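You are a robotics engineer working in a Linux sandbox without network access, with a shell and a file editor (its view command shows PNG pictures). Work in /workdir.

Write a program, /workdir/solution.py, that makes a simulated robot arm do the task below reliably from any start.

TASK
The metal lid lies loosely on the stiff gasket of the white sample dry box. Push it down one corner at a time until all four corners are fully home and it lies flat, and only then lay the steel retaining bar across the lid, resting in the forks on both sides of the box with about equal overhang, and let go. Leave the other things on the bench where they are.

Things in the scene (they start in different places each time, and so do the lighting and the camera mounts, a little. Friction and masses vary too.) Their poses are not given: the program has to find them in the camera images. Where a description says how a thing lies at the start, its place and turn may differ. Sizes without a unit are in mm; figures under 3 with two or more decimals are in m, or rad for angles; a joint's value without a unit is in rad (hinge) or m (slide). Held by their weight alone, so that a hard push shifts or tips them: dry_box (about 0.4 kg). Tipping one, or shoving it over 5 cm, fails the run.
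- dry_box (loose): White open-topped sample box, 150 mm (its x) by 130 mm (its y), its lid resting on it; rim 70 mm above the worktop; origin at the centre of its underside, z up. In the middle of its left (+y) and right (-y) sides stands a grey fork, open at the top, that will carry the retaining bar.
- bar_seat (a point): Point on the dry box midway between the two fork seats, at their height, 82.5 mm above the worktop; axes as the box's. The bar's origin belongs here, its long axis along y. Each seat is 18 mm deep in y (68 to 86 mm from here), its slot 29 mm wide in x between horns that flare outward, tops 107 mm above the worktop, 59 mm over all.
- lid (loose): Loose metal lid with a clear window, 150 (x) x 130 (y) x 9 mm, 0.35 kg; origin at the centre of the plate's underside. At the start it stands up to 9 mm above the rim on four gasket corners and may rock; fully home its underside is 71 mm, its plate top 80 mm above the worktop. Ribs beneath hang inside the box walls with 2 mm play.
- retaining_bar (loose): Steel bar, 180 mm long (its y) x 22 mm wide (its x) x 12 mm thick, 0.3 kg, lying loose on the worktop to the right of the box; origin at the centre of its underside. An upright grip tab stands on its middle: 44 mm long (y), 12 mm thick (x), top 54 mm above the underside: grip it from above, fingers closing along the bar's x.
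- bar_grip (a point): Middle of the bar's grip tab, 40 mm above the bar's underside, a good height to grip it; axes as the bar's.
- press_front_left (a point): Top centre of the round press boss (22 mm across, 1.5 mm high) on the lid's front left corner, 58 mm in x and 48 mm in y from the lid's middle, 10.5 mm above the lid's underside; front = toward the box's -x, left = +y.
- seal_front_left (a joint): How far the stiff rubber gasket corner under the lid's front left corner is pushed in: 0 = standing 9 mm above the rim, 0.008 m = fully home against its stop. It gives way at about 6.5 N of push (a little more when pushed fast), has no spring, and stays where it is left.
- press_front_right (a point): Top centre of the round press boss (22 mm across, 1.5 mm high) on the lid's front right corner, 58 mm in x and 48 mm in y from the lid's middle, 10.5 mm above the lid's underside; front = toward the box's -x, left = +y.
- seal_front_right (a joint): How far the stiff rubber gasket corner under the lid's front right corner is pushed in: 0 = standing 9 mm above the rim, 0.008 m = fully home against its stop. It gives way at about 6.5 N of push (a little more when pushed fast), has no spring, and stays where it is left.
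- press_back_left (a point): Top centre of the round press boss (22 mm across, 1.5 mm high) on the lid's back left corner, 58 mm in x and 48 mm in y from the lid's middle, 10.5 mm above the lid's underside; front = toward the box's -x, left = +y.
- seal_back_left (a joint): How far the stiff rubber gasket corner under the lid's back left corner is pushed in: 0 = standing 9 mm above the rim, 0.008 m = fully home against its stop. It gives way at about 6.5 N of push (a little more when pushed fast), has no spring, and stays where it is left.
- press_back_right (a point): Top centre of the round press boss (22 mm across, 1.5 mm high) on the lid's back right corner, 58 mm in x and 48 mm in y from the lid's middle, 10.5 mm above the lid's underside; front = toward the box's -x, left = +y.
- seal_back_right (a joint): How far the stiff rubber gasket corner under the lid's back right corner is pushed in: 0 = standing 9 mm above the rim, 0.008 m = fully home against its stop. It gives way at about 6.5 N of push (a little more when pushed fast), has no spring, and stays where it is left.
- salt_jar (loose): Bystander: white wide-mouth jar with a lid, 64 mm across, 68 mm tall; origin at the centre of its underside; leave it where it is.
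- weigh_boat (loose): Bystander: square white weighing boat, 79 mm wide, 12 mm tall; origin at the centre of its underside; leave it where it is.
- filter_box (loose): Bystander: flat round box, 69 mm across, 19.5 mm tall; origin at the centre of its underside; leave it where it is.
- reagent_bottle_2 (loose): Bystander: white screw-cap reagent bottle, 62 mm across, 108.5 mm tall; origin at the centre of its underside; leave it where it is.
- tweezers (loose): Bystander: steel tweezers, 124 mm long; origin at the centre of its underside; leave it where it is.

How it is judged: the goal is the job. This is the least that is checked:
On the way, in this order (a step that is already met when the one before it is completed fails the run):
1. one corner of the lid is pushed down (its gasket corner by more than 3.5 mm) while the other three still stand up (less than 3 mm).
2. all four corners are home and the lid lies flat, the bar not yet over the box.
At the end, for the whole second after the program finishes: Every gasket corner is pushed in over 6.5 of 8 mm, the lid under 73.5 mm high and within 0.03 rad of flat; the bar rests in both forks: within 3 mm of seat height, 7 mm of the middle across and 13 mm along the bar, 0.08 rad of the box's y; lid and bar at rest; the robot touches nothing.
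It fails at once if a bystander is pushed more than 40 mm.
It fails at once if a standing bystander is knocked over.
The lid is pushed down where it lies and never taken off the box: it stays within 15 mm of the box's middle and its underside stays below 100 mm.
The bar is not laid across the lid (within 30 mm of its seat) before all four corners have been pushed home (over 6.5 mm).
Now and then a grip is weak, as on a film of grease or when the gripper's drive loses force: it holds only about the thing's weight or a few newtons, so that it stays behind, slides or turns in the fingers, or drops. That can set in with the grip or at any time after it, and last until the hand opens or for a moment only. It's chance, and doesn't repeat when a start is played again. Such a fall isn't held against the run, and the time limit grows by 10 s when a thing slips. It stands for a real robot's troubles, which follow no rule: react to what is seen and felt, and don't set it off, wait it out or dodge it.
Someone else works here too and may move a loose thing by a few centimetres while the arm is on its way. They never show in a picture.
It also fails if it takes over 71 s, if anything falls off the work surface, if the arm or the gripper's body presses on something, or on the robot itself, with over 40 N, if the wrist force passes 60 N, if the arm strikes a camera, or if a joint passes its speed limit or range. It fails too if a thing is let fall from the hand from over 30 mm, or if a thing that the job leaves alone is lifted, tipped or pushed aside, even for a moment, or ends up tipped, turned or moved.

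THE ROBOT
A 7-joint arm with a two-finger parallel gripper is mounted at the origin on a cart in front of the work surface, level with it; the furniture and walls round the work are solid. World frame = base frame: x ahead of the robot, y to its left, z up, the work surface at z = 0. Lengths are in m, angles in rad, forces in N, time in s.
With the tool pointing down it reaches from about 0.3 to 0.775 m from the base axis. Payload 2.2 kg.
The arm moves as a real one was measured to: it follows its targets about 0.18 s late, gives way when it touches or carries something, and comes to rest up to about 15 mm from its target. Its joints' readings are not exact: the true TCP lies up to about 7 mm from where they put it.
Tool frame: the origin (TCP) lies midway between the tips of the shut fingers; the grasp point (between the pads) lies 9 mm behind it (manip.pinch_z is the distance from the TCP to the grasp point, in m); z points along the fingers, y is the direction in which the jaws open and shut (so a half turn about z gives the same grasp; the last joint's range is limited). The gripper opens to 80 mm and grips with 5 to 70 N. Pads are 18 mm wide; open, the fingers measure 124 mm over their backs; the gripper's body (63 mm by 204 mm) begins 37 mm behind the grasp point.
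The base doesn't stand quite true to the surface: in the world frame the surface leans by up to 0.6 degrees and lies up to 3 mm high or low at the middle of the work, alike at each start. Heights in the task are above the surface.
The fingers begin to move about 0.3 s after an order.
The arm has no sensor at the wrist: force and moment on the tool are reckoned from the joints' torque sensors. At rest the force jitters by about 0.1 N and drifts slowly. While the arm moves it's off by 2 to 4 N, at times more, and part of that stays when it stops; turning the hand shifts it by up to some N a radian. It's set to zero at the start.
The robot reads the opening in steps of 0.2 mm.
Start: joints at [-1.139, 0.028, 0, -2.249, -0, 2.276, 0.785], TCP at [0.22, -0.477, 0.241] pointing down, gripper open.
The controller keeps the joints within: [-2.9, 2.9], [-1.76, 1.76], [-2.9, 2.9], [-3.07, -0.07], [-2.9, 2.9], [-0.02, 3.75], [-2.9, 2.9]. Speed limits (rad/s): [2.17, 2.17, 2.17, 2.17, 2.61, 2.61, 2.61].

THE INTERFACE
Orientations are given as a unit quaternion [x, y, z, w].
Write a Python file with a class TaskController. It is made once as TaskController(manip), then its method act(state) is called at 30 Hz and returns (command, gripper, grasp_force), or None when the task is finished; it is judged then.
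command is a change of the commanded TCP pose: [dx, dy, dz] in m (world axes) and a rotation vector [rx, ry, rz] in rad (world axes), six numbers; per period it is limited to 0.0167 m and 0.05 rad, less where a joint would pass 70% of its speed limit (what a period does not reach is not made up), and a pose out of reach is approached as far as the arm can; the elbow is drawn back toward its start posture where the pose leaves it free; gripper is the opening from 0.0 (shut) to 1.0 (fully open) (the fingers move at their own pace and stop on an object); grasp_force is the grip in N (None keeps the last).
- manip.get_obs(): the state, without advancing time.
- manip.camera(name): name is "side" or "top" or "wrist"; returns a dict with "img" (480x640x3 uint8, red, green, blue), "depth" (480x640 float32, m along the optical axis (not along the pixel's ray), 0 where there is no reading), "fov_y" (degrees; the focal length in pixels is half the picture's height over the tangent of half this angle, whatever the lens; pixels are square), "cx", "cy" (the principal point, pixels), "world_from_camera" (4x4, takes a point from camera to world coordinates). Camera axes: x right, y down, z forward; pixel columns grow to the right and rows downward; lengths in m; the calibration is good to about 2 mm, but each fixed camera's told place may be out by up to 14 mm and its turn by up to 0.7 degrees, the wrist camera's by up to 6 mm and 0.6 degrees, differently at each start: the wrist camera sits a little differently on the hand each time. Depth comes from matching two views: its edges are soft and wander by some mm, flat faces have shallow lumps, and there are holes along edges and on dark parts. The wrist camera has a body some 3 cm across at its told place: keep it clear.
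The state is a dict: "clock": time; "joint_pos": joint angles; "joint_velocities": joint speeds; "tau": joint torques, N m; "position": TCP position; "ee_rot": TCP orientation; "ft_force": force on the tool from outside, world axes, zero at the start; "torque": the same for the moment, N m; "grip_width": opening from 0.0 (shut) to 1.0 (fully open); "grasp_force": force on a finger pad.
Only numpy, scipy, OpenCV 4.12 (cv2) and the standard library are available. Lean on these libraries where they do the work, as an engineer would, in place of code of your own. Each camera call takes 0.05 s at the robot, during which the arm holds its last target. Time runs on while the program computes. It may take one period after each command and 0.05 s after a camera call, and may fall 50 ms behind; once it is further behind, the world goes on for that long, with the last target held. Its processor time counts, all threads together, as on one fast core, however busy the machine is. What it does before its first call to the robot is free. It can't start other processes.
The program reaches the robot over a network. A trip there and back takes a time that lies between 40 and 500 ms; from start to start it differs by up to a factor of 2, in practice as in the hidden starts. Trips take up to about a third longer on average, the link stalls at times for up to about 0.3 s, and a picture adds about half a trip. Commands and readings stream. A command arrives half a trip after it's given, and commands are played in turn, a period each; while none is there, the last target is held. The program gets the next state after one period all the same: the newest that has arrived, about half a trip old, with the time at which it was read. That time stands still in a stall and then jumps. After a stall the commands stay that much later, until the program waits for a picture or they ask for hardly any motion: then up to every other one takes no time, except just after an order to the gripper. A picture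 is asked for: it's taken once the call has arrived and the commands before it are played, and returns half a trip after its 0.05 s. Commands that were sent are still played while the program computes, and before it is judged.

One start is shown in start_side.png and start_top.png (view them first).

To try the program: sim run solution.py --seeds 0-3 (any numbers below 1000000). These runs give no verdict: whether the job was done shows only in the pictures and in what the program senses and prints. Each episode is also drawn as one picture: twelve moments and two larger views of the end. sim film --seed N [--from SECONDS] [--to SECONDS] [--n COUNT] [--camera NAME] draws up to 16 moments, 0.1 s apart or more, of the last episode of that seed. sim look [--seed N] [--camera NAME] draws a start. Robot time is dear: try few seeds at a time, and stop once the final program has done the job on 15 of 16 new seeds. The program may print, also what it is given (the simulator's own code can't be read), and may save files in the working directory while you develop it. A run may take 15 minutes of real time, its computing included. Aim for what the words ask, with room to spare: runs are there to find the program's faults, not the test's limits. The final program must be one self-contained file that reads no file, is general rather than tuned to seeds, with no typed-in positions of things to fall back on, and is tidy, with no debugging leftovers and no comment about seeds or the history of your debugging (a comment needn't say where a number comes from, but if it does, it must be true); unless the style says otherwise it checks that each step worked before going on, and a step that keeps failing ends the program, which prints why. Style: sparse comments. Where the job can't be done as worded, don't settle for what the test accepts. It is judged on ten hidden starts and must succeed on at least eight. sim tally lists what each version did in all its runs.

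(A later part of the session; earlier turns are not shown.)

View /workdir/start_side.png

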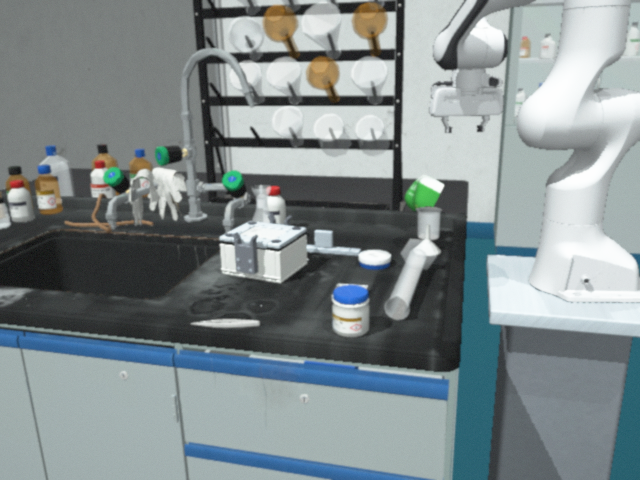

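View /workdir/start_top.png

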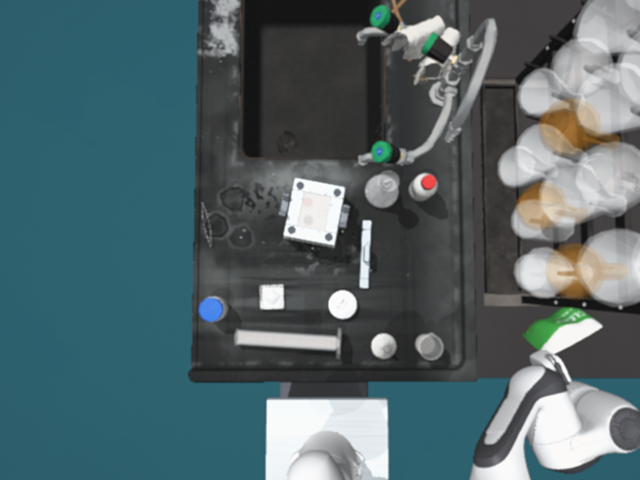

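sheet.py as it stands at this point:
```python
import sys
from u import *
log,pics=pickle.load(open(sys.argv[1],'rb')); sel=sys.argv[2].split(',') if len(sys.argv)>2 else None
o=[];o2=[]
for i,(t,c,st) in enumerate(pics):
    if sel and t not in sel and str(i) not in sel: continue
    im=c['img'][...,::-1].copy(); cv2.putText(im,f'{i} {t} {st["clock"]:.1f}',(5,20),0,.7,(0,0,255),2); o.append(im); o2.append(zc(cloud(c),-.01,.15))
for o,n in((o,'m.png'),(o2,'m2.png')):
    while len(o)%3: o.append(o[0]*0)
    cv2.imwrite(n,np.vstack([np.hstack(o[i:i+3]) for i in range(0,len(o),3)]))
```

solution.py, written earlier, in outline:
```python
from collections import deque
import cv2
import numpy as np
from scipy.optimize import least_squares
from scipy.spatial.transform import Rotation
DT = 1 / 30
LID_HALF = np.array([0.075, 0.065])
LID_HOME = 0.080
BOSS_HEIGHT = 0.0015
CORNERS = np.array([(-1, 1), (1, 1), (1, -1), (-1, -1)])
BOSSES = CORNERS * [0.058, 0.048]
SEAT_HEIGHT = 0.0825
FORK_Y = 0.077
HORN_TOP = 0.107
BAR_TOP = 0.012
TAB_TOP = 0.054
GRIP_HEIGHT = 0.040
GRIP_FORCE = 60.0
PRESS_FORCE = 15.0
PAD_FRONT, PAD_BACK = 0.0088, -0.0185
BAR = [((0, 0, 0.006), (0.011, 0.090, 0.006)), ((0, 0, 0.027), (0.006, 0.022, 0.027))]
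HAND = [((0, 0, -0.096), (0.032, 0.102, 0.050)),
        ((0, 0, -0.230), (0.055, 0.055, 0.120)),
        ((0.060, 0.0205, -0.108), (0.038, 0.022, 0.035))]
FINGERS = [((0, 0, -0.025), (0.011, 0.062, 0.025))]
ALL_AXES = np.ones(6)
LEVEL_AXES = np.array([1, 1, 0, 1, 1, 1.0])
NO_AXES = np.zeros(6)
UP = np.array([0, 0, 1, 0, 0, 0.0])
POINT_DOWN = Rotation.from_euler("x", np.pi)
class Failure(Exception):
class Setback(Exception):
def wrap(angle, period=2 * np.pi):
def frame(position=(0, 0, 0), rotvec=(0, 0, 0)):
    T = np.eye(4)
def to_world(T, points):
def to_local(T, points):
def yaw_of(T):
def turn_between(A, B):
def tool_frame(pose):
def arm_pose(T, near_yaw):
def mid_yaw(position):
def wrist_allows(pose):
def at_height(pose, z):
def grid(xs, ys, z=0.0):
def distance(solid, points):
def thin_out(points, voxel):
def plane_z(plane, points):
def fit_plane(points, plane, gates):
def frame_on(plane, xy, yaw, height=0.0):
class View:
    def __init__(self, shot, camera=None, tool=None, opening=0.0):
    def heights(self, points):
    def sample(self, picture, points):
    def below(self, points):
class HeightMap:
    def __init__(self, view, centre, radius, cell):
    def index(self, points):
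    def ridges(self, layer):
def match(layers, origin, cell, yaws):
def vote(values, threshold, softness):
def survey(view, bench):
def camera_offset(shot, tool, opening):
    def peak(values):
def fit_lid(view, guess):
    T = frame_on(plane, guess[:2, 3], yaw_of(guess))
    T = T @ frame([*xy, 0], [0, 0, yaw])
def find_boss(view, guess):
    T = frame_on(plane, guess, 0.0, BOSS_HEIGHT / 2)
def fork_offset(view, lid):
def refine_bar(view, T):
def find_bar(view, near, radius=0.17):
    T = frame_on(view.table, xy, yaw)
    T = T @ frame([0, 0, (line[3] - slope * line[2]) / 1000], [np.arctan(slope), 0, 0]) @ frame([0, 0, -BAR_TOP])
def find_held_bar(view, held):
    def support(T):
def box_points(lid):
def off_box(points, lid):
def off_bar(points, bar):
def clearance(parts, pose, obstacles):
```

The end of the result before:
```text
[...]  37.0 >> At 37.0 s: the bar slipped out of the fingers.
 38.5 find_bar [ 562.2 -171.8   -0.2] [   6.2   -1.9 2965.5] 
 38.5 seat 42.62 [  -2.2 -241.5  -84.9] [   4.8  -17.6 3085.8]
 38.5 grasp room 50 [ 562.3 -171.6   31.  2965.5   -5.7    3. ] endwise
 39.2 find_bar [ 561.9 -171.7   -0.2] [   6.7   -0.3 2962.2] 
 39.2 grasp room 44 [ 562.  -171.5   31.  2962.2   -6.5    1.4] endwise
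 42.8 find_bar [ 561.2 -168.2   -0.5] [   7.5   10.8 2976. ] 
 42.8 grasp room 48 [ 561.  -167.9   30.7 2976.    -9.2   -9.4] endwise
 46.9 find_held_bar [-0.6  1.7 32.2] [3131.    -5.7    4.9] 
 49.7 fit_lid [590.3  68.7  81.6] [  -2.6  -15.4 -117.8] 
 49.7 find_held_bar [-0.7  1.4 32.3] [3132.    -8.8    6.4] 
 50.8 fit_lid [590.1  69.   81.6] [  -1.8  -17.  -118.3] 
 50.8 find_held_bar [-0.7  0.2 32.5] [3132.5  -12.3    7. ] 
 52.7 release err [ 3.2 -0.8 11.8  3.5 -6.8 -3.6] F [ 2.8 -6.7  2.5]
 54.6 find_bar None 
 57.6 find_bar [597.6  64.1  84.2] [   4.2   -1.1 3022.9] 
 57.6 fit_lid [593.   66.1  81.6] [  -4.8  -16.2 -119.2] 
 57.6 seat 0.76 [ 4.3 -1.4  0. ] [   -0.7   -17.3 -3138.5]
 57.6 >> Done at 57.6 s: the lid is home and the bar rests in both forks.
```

```bash
cd /workdir; python3 plot.py d/5.pkl 0 63 200; python3 sheet.py d/5.pkl 3,6,7,8,9,10,11,12,13,14,15,16,17,18,19,20,21
```

View /workdir/pl.png

View /workdir/m.png

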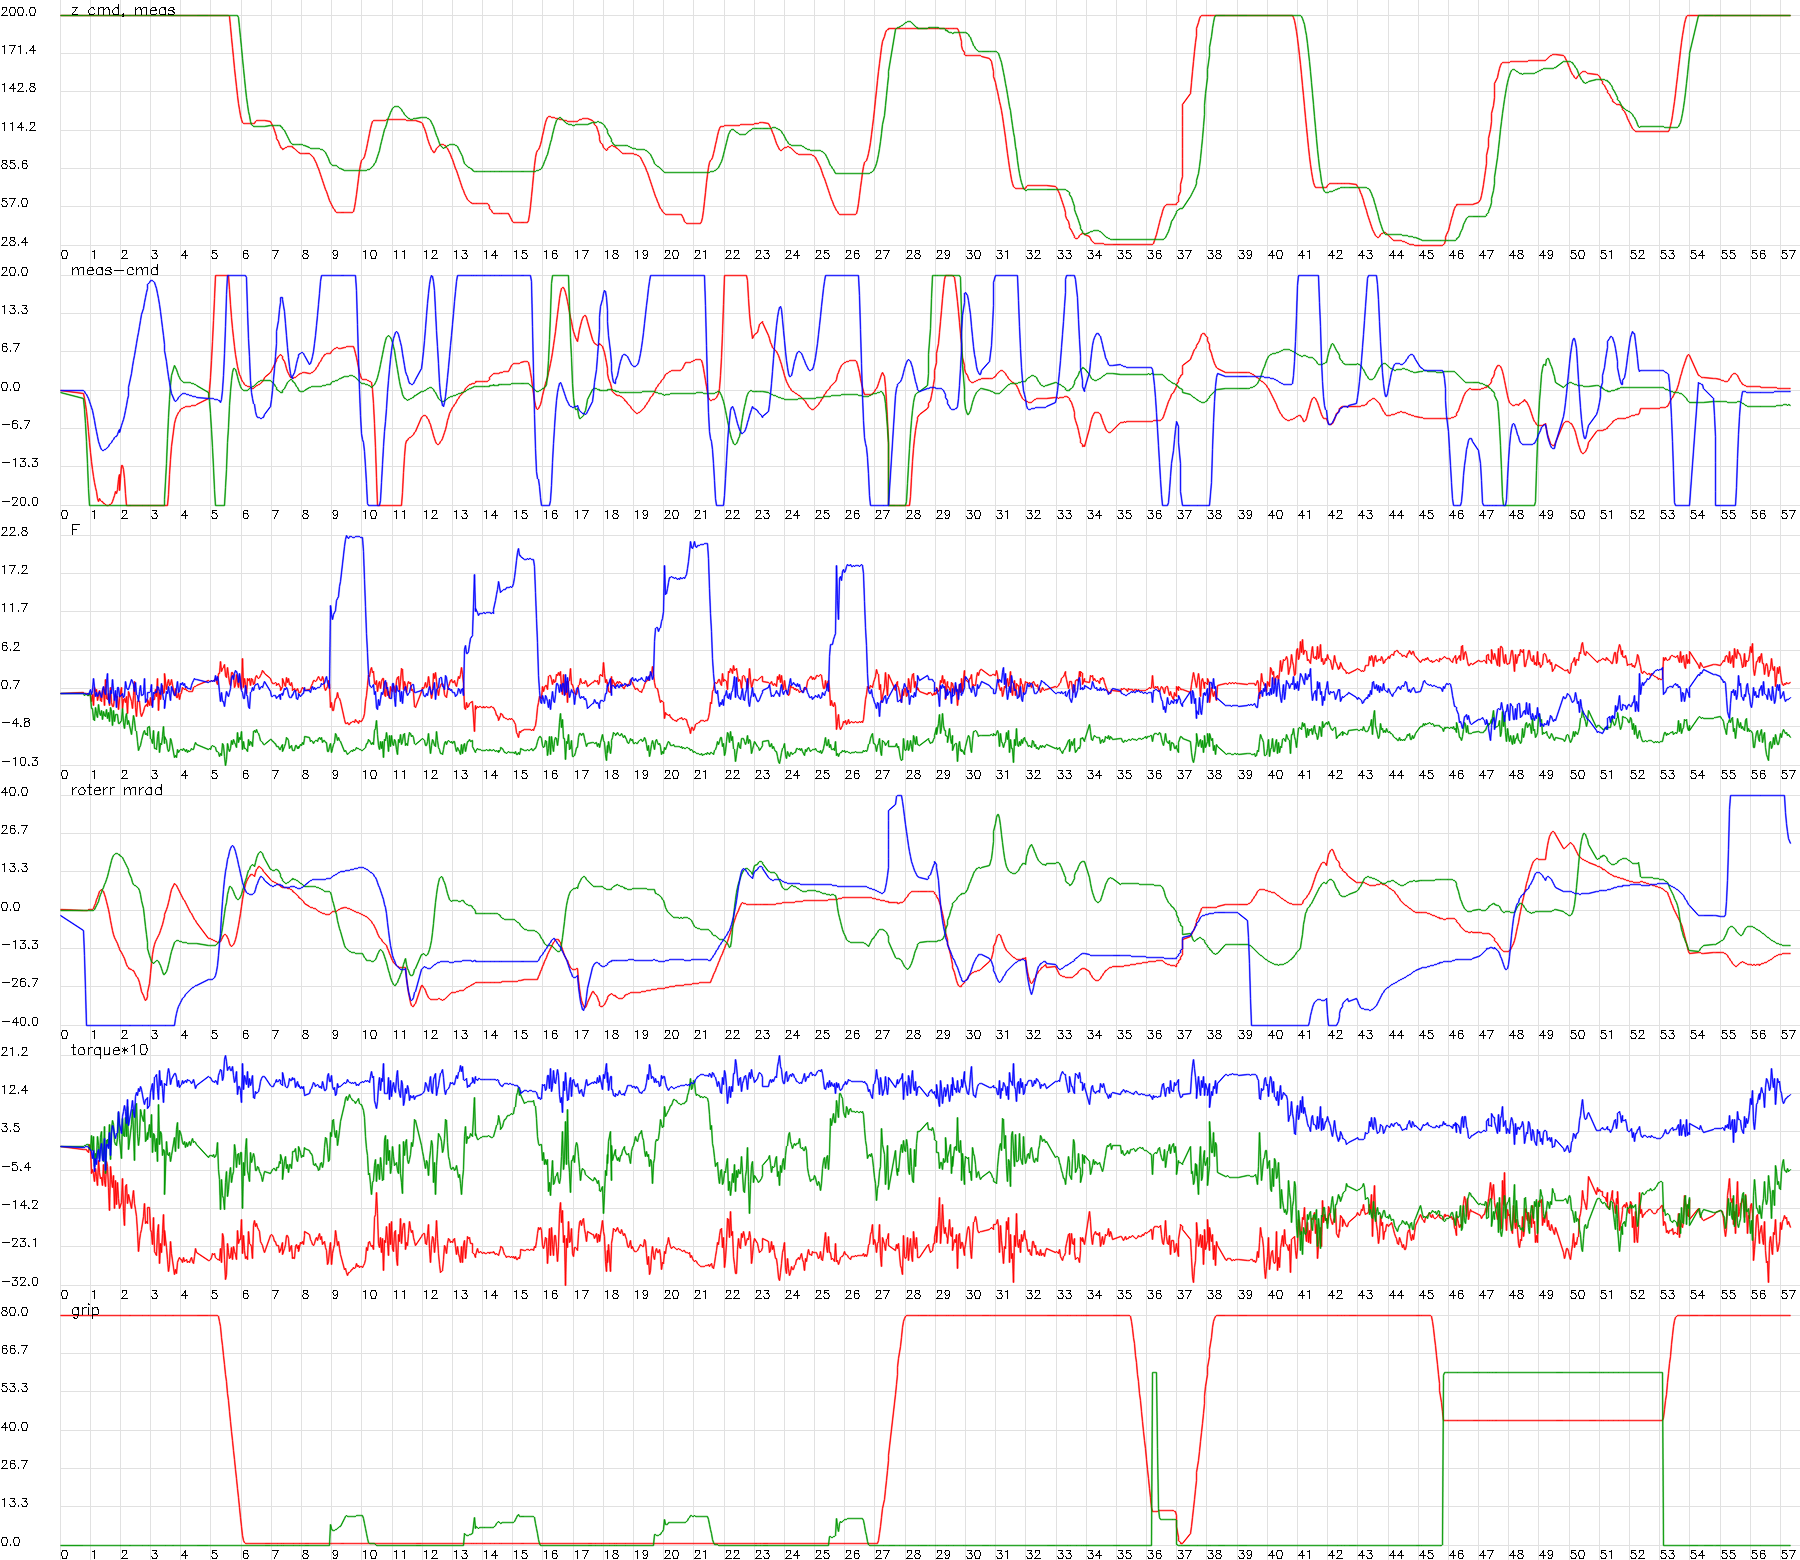

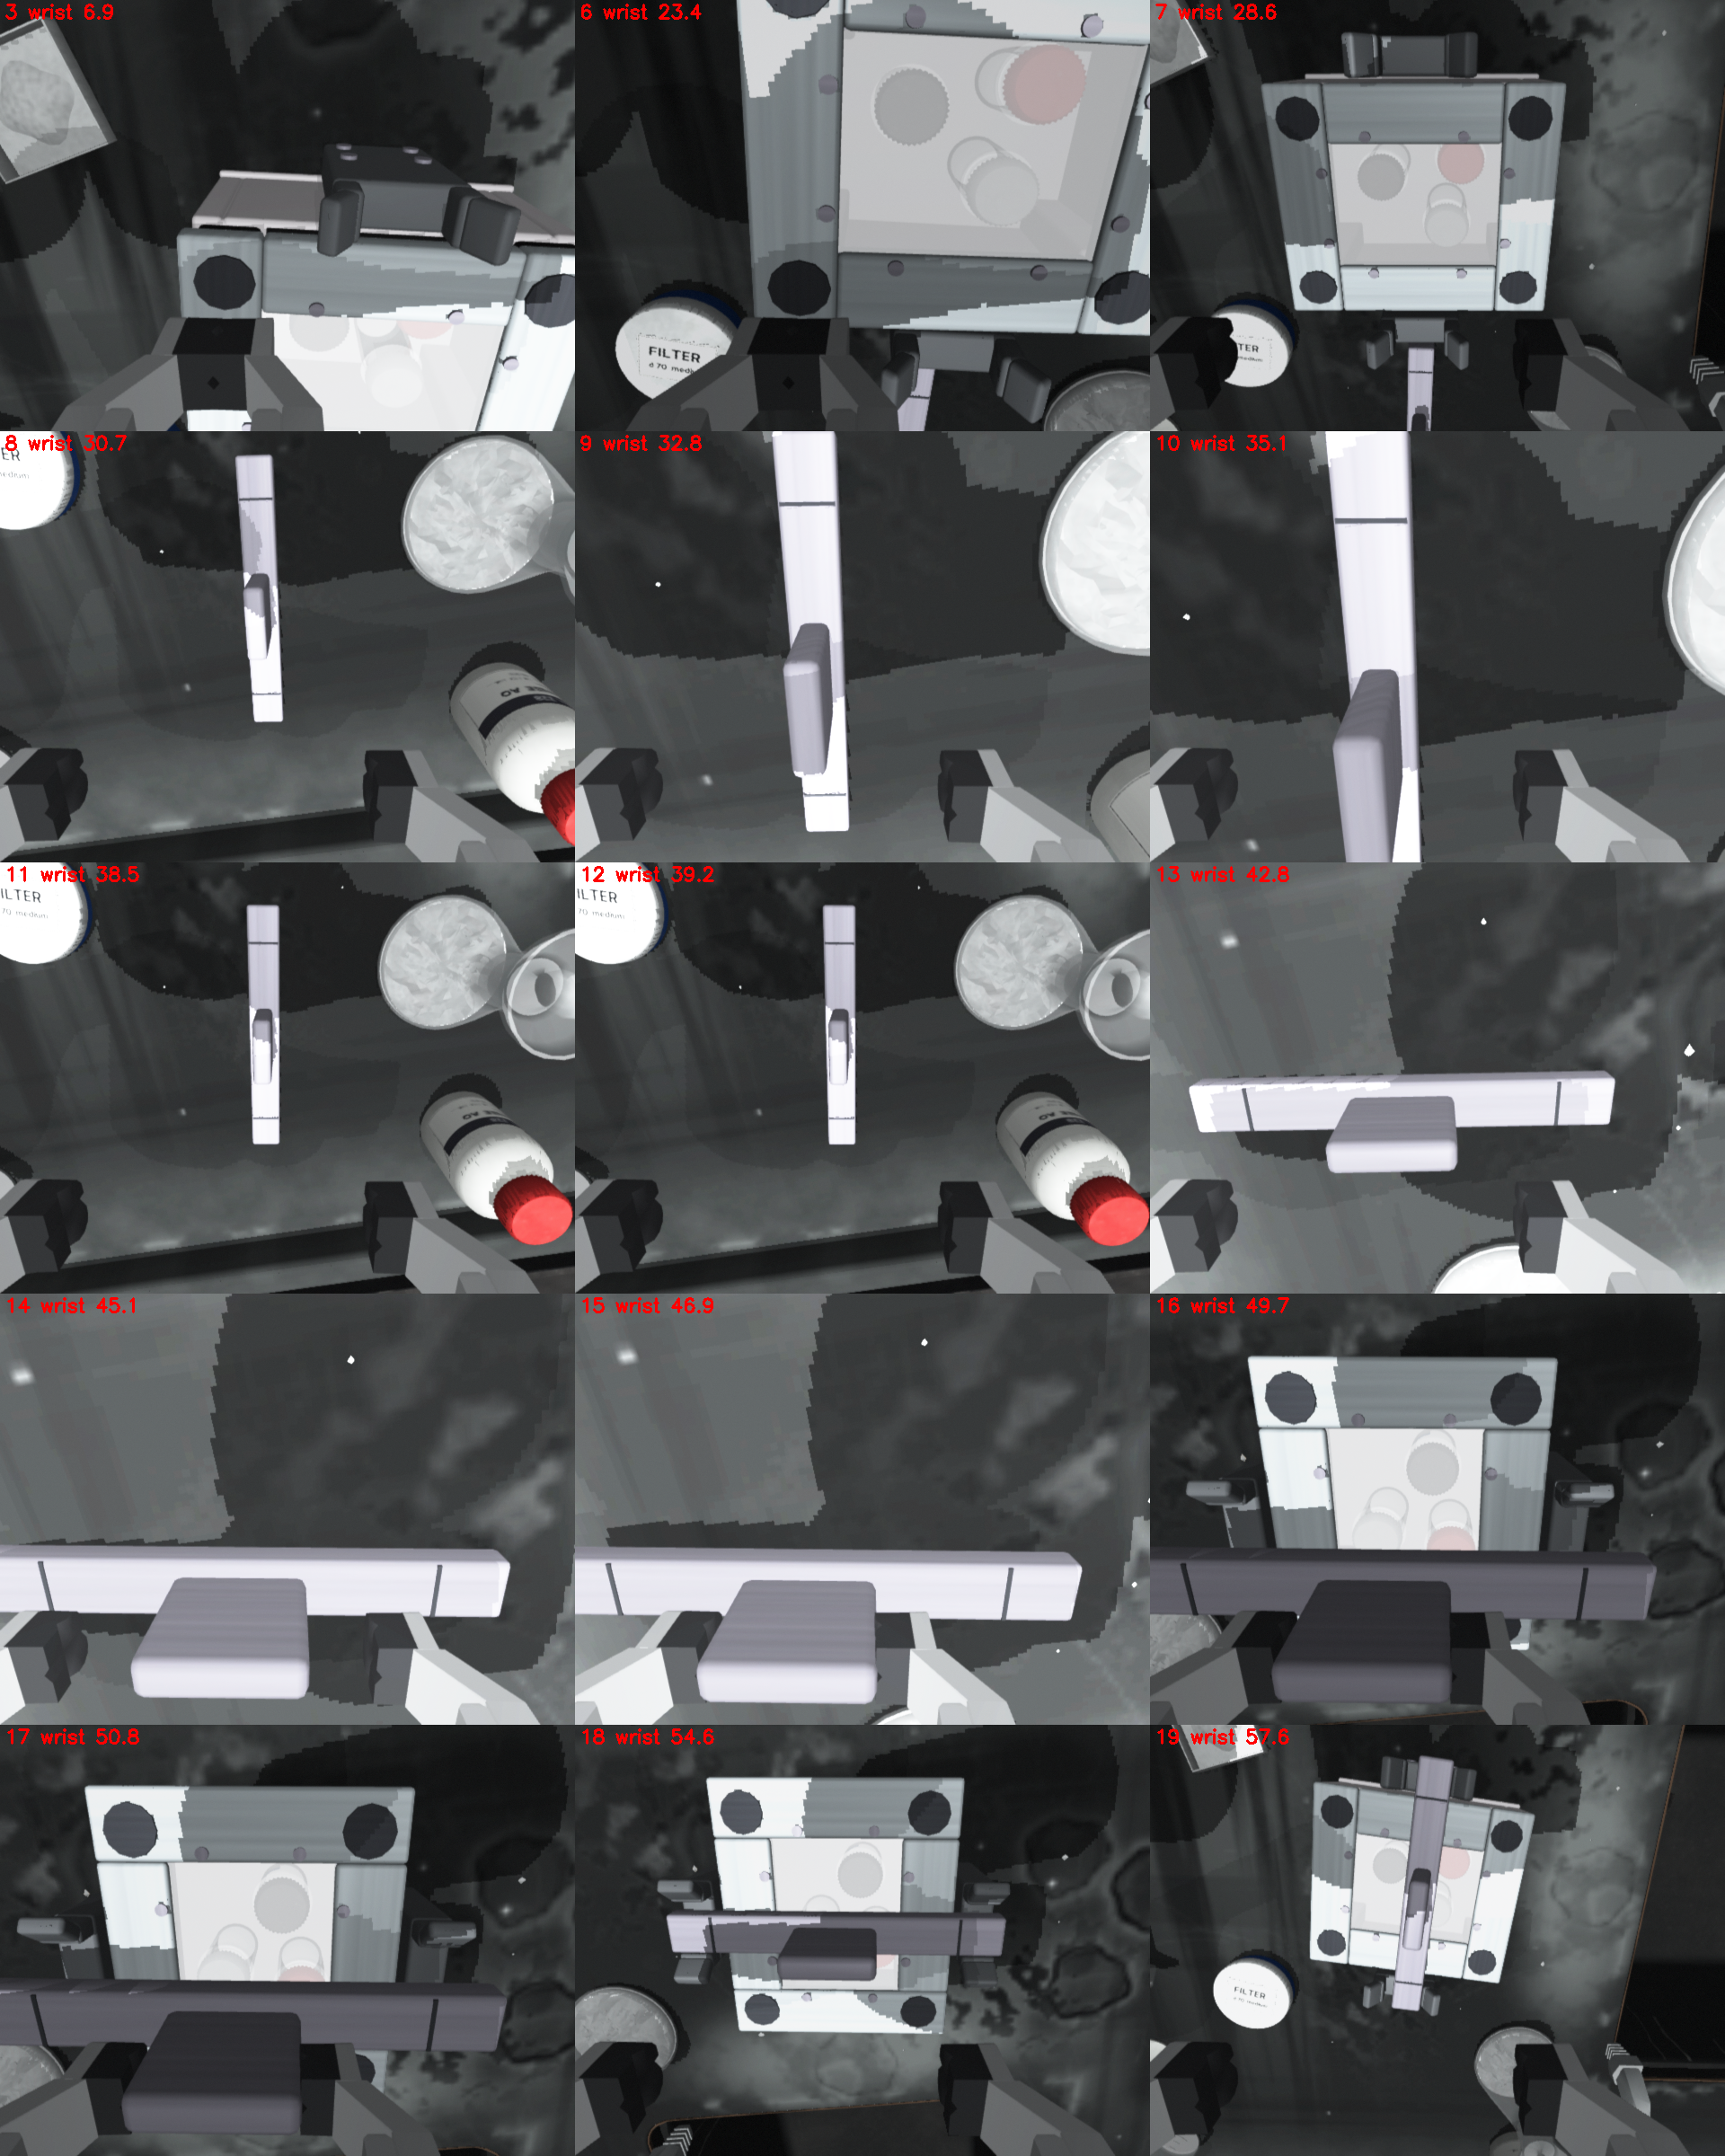

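```bash
cd /workdir; cat > rep.py <<'E'
import pickle,sys,numpy as np
from solution import *
np.set_printoptions(precision=1,suppress=True,linewidth=150)
def fmt(T): return 'None' if T is None else f"{T[:3,3]*1e3} {Rotation.from_matrix(T[:3,:3]).as_euler('xyz')*1e3}"
def load(seed):
    log,pics=pickle.load(open(f'd/{seed}.pkl','rb'))
    class M:
        pinch_z=.0088;i=0
        def camera(s,n): return pics[s.i][1]
        def get_obs(s): s.i+=1; return pics[s.i-1][2]
    m=M(); c=TaskController(m); c.arm=Arm(pics[0][2]); c.prepare()
    def view(i): m.i=i; return c.look()
    return c,view,log,pics
def trace(names,fn):
    def tr(f,e,a):
        if f.f_code.co_name not in names: return
        if e=='return': fn(f.f_code.co_name,f.f_lineno,f.f_locals)
        return tr
    sys.settrace(tr)
E
cat > t2.py <<'E'
from rep import *
c,view,log,pics=load(5)
v=view(18)
def fn(n,l,L):
    print(n,l,fmt(L['T']))
    for k in('top','beside','tab'):
        if k in L: print(k,L[k]*1e3)
    if n=='find_bar': cv2.imwrite('m.png',cv2.resize(np.hstack([np.clip(L['local_map'].height*1500,0,255),np.clip(L['ridges']*5000,0,255)*L['local_map'].known]).astype('u1'),None,fx=5,fy=5,interpolation=0))
trace(('refine_bar','find_bar'),fn); find_bar(v,v.tool[:2,3],.21); sys.settrace(None)
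cp=np.array([l['cp'] for l in log]);p=np.array([l['position'] for l in log])
print([int(np.argmin(np.linalg.norm(cp[i-30:i][::-1]-p[i],axis=1)))+1 for i in range(31,len(p)) if np.linalg.norm(p[i]-p[i-1])>.004])
E
python3 t2.py
```

View /workdir/m.png

```text
refine_bar 373 [595.1  66.   84.1] [   2.4   16.6 3021.4]
top [[ 0.2 -0.8  0.3 -0.   1.7  0.   0.3  0.1  0.5 -0.9  0.1 -1.2  0.2 -0.5  0.3 -2.4 -1.6 -0.4 -1.3 -0.5 -0.7  0.3 -0.7 -0.8 -0.2 -1.  -0.3  0.1 -0.6
  -0.4]
 [-0.4 -0.1 -0.8 -0.6  0.4 -0.8  0.2 -0.   1.  -0.2 -1.6  1.3 -0.1 -0.1 -0.6 -0.1 -0.8 -0.6  0.5 -0.5 -0.3 -0.   0.5  0.5  0.8 -0.1 -0.5  0.6  0.7
  -0. ]
 [ 0.2  0.1 -0.7 -1.4  1.4  0.4 -1.  -0.   0.2 -0.7  0.8 -0.   0.3  0.  -0.6 -0.1 -0.  -0.4 -0.8  0.3 -0.5 -0.  -0.8 -0.3 -1.1  0.7 -0.4 -0.8  0.5
  -0.4]]
beside [[ 17.4  17.7  14.9  13.1  14.1  13.6  14.7  14.9  14.4  86.4   nan  -3.4  -3.5  -3.7  -3.6 -41.6   4.6  15.   14.2  15.3  13.4  14.8  14.3  92.7
    nan  -1.3  -3.4  -3.4  -5.   -4.2]
 [ 17.3  17.2  15.6  14.8  13.   14.   14.2  14.4  14.1  23.7  10.4  11.5  12.2  12.3  47.4  17.3  14.4  14.8  14.5  14.3  13.6  12.9  14.6  16.3
   11.9  12.   12.1  11.7  83.   95.2]]
tab [[-5.5 -4.8 -5.9 -6.3 -4.5 -5.2 -5.3 -5.5 -5.5 -4.8 -5.1 -5.3 -4.8]
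 [-4.6 -5.2 -5.  -4.4 -4.3 -4.1 -3.8 -3.7 -5.3 -5.5 -4.7 -4.4 -4. ]]
find_bar 391 [587.6  71.   81.4] [ -39.1   15.7 2967.1]
[9, 9, 9, 9, 9, 9, 8, 8, 8, 8, 8, 9, 9, 9, 9, 9, 9, 9, 10, 10, 11, 11, 11, 11, 12, 12, 12, 12, 12, 12, 12, 12, 12, 12, 12, 12, 12, 12, 12, 12, 12, 12, 12, 12, 12, 12, 12, 12, 12, 12, 12, 13, 14, 9, 9, 9, 10, 10, 10, 10, 10, 8, 9, 9, 9, 9, 9, 9, 9, 9, 9, 9, 9, 9, 9, 9, 8, 12, 12, 12, 12, 13, 13, 13, 13, 13, 13, 13, 13, 14, 14, 14, 9, 9, 9, 9, 9, 9, 9, 9, 8, 8, 8, 8, 10, 10, 10, 11, 11, 11, 11, 11, 11, 11, 11, 11, 12, 12, 12, 10, 10, 10, 10, 10, 10, 10, 10, 9, 9, 14, 15, 15, 15, 15, 15, 15, 16, 9, 9, 9, 9, 9, 9, 8, 9, 8, 8, 8, 8, 8, 8, 8, 8, 8, 7, 7, 7, 7, 7, 7, 7, 7, 5, 10, 10, 9, 9, 9, 9, 9, 9, 9, 9, 9, 9, 9, 11, 16, 16, 16, 16, 16, 16, 16, 16, 16, 16, 16, 15, 16, 15, 15, 15, 9, 9, 9, 9, 9, 9, 9, 9, 9, 9, 9, 9, 9, 9, 9, 8, 11, 11, 11, 10, 10, 10, 10, 10, 10, 10, 10, 10, 11, 10, 10, 10, 10, 10, 9, 9, 10, 9, 9, 9, 9, 9, 9, 9, 9, 9, 9, 8, 8, 8, 8, 8, 8, 8, 8, 8, 8, 24, 10, 10, 10, 10, 10, 10, 10, 11, 13, 13, 13, 13, 13, 13, 13, 13, 13, 13]
```

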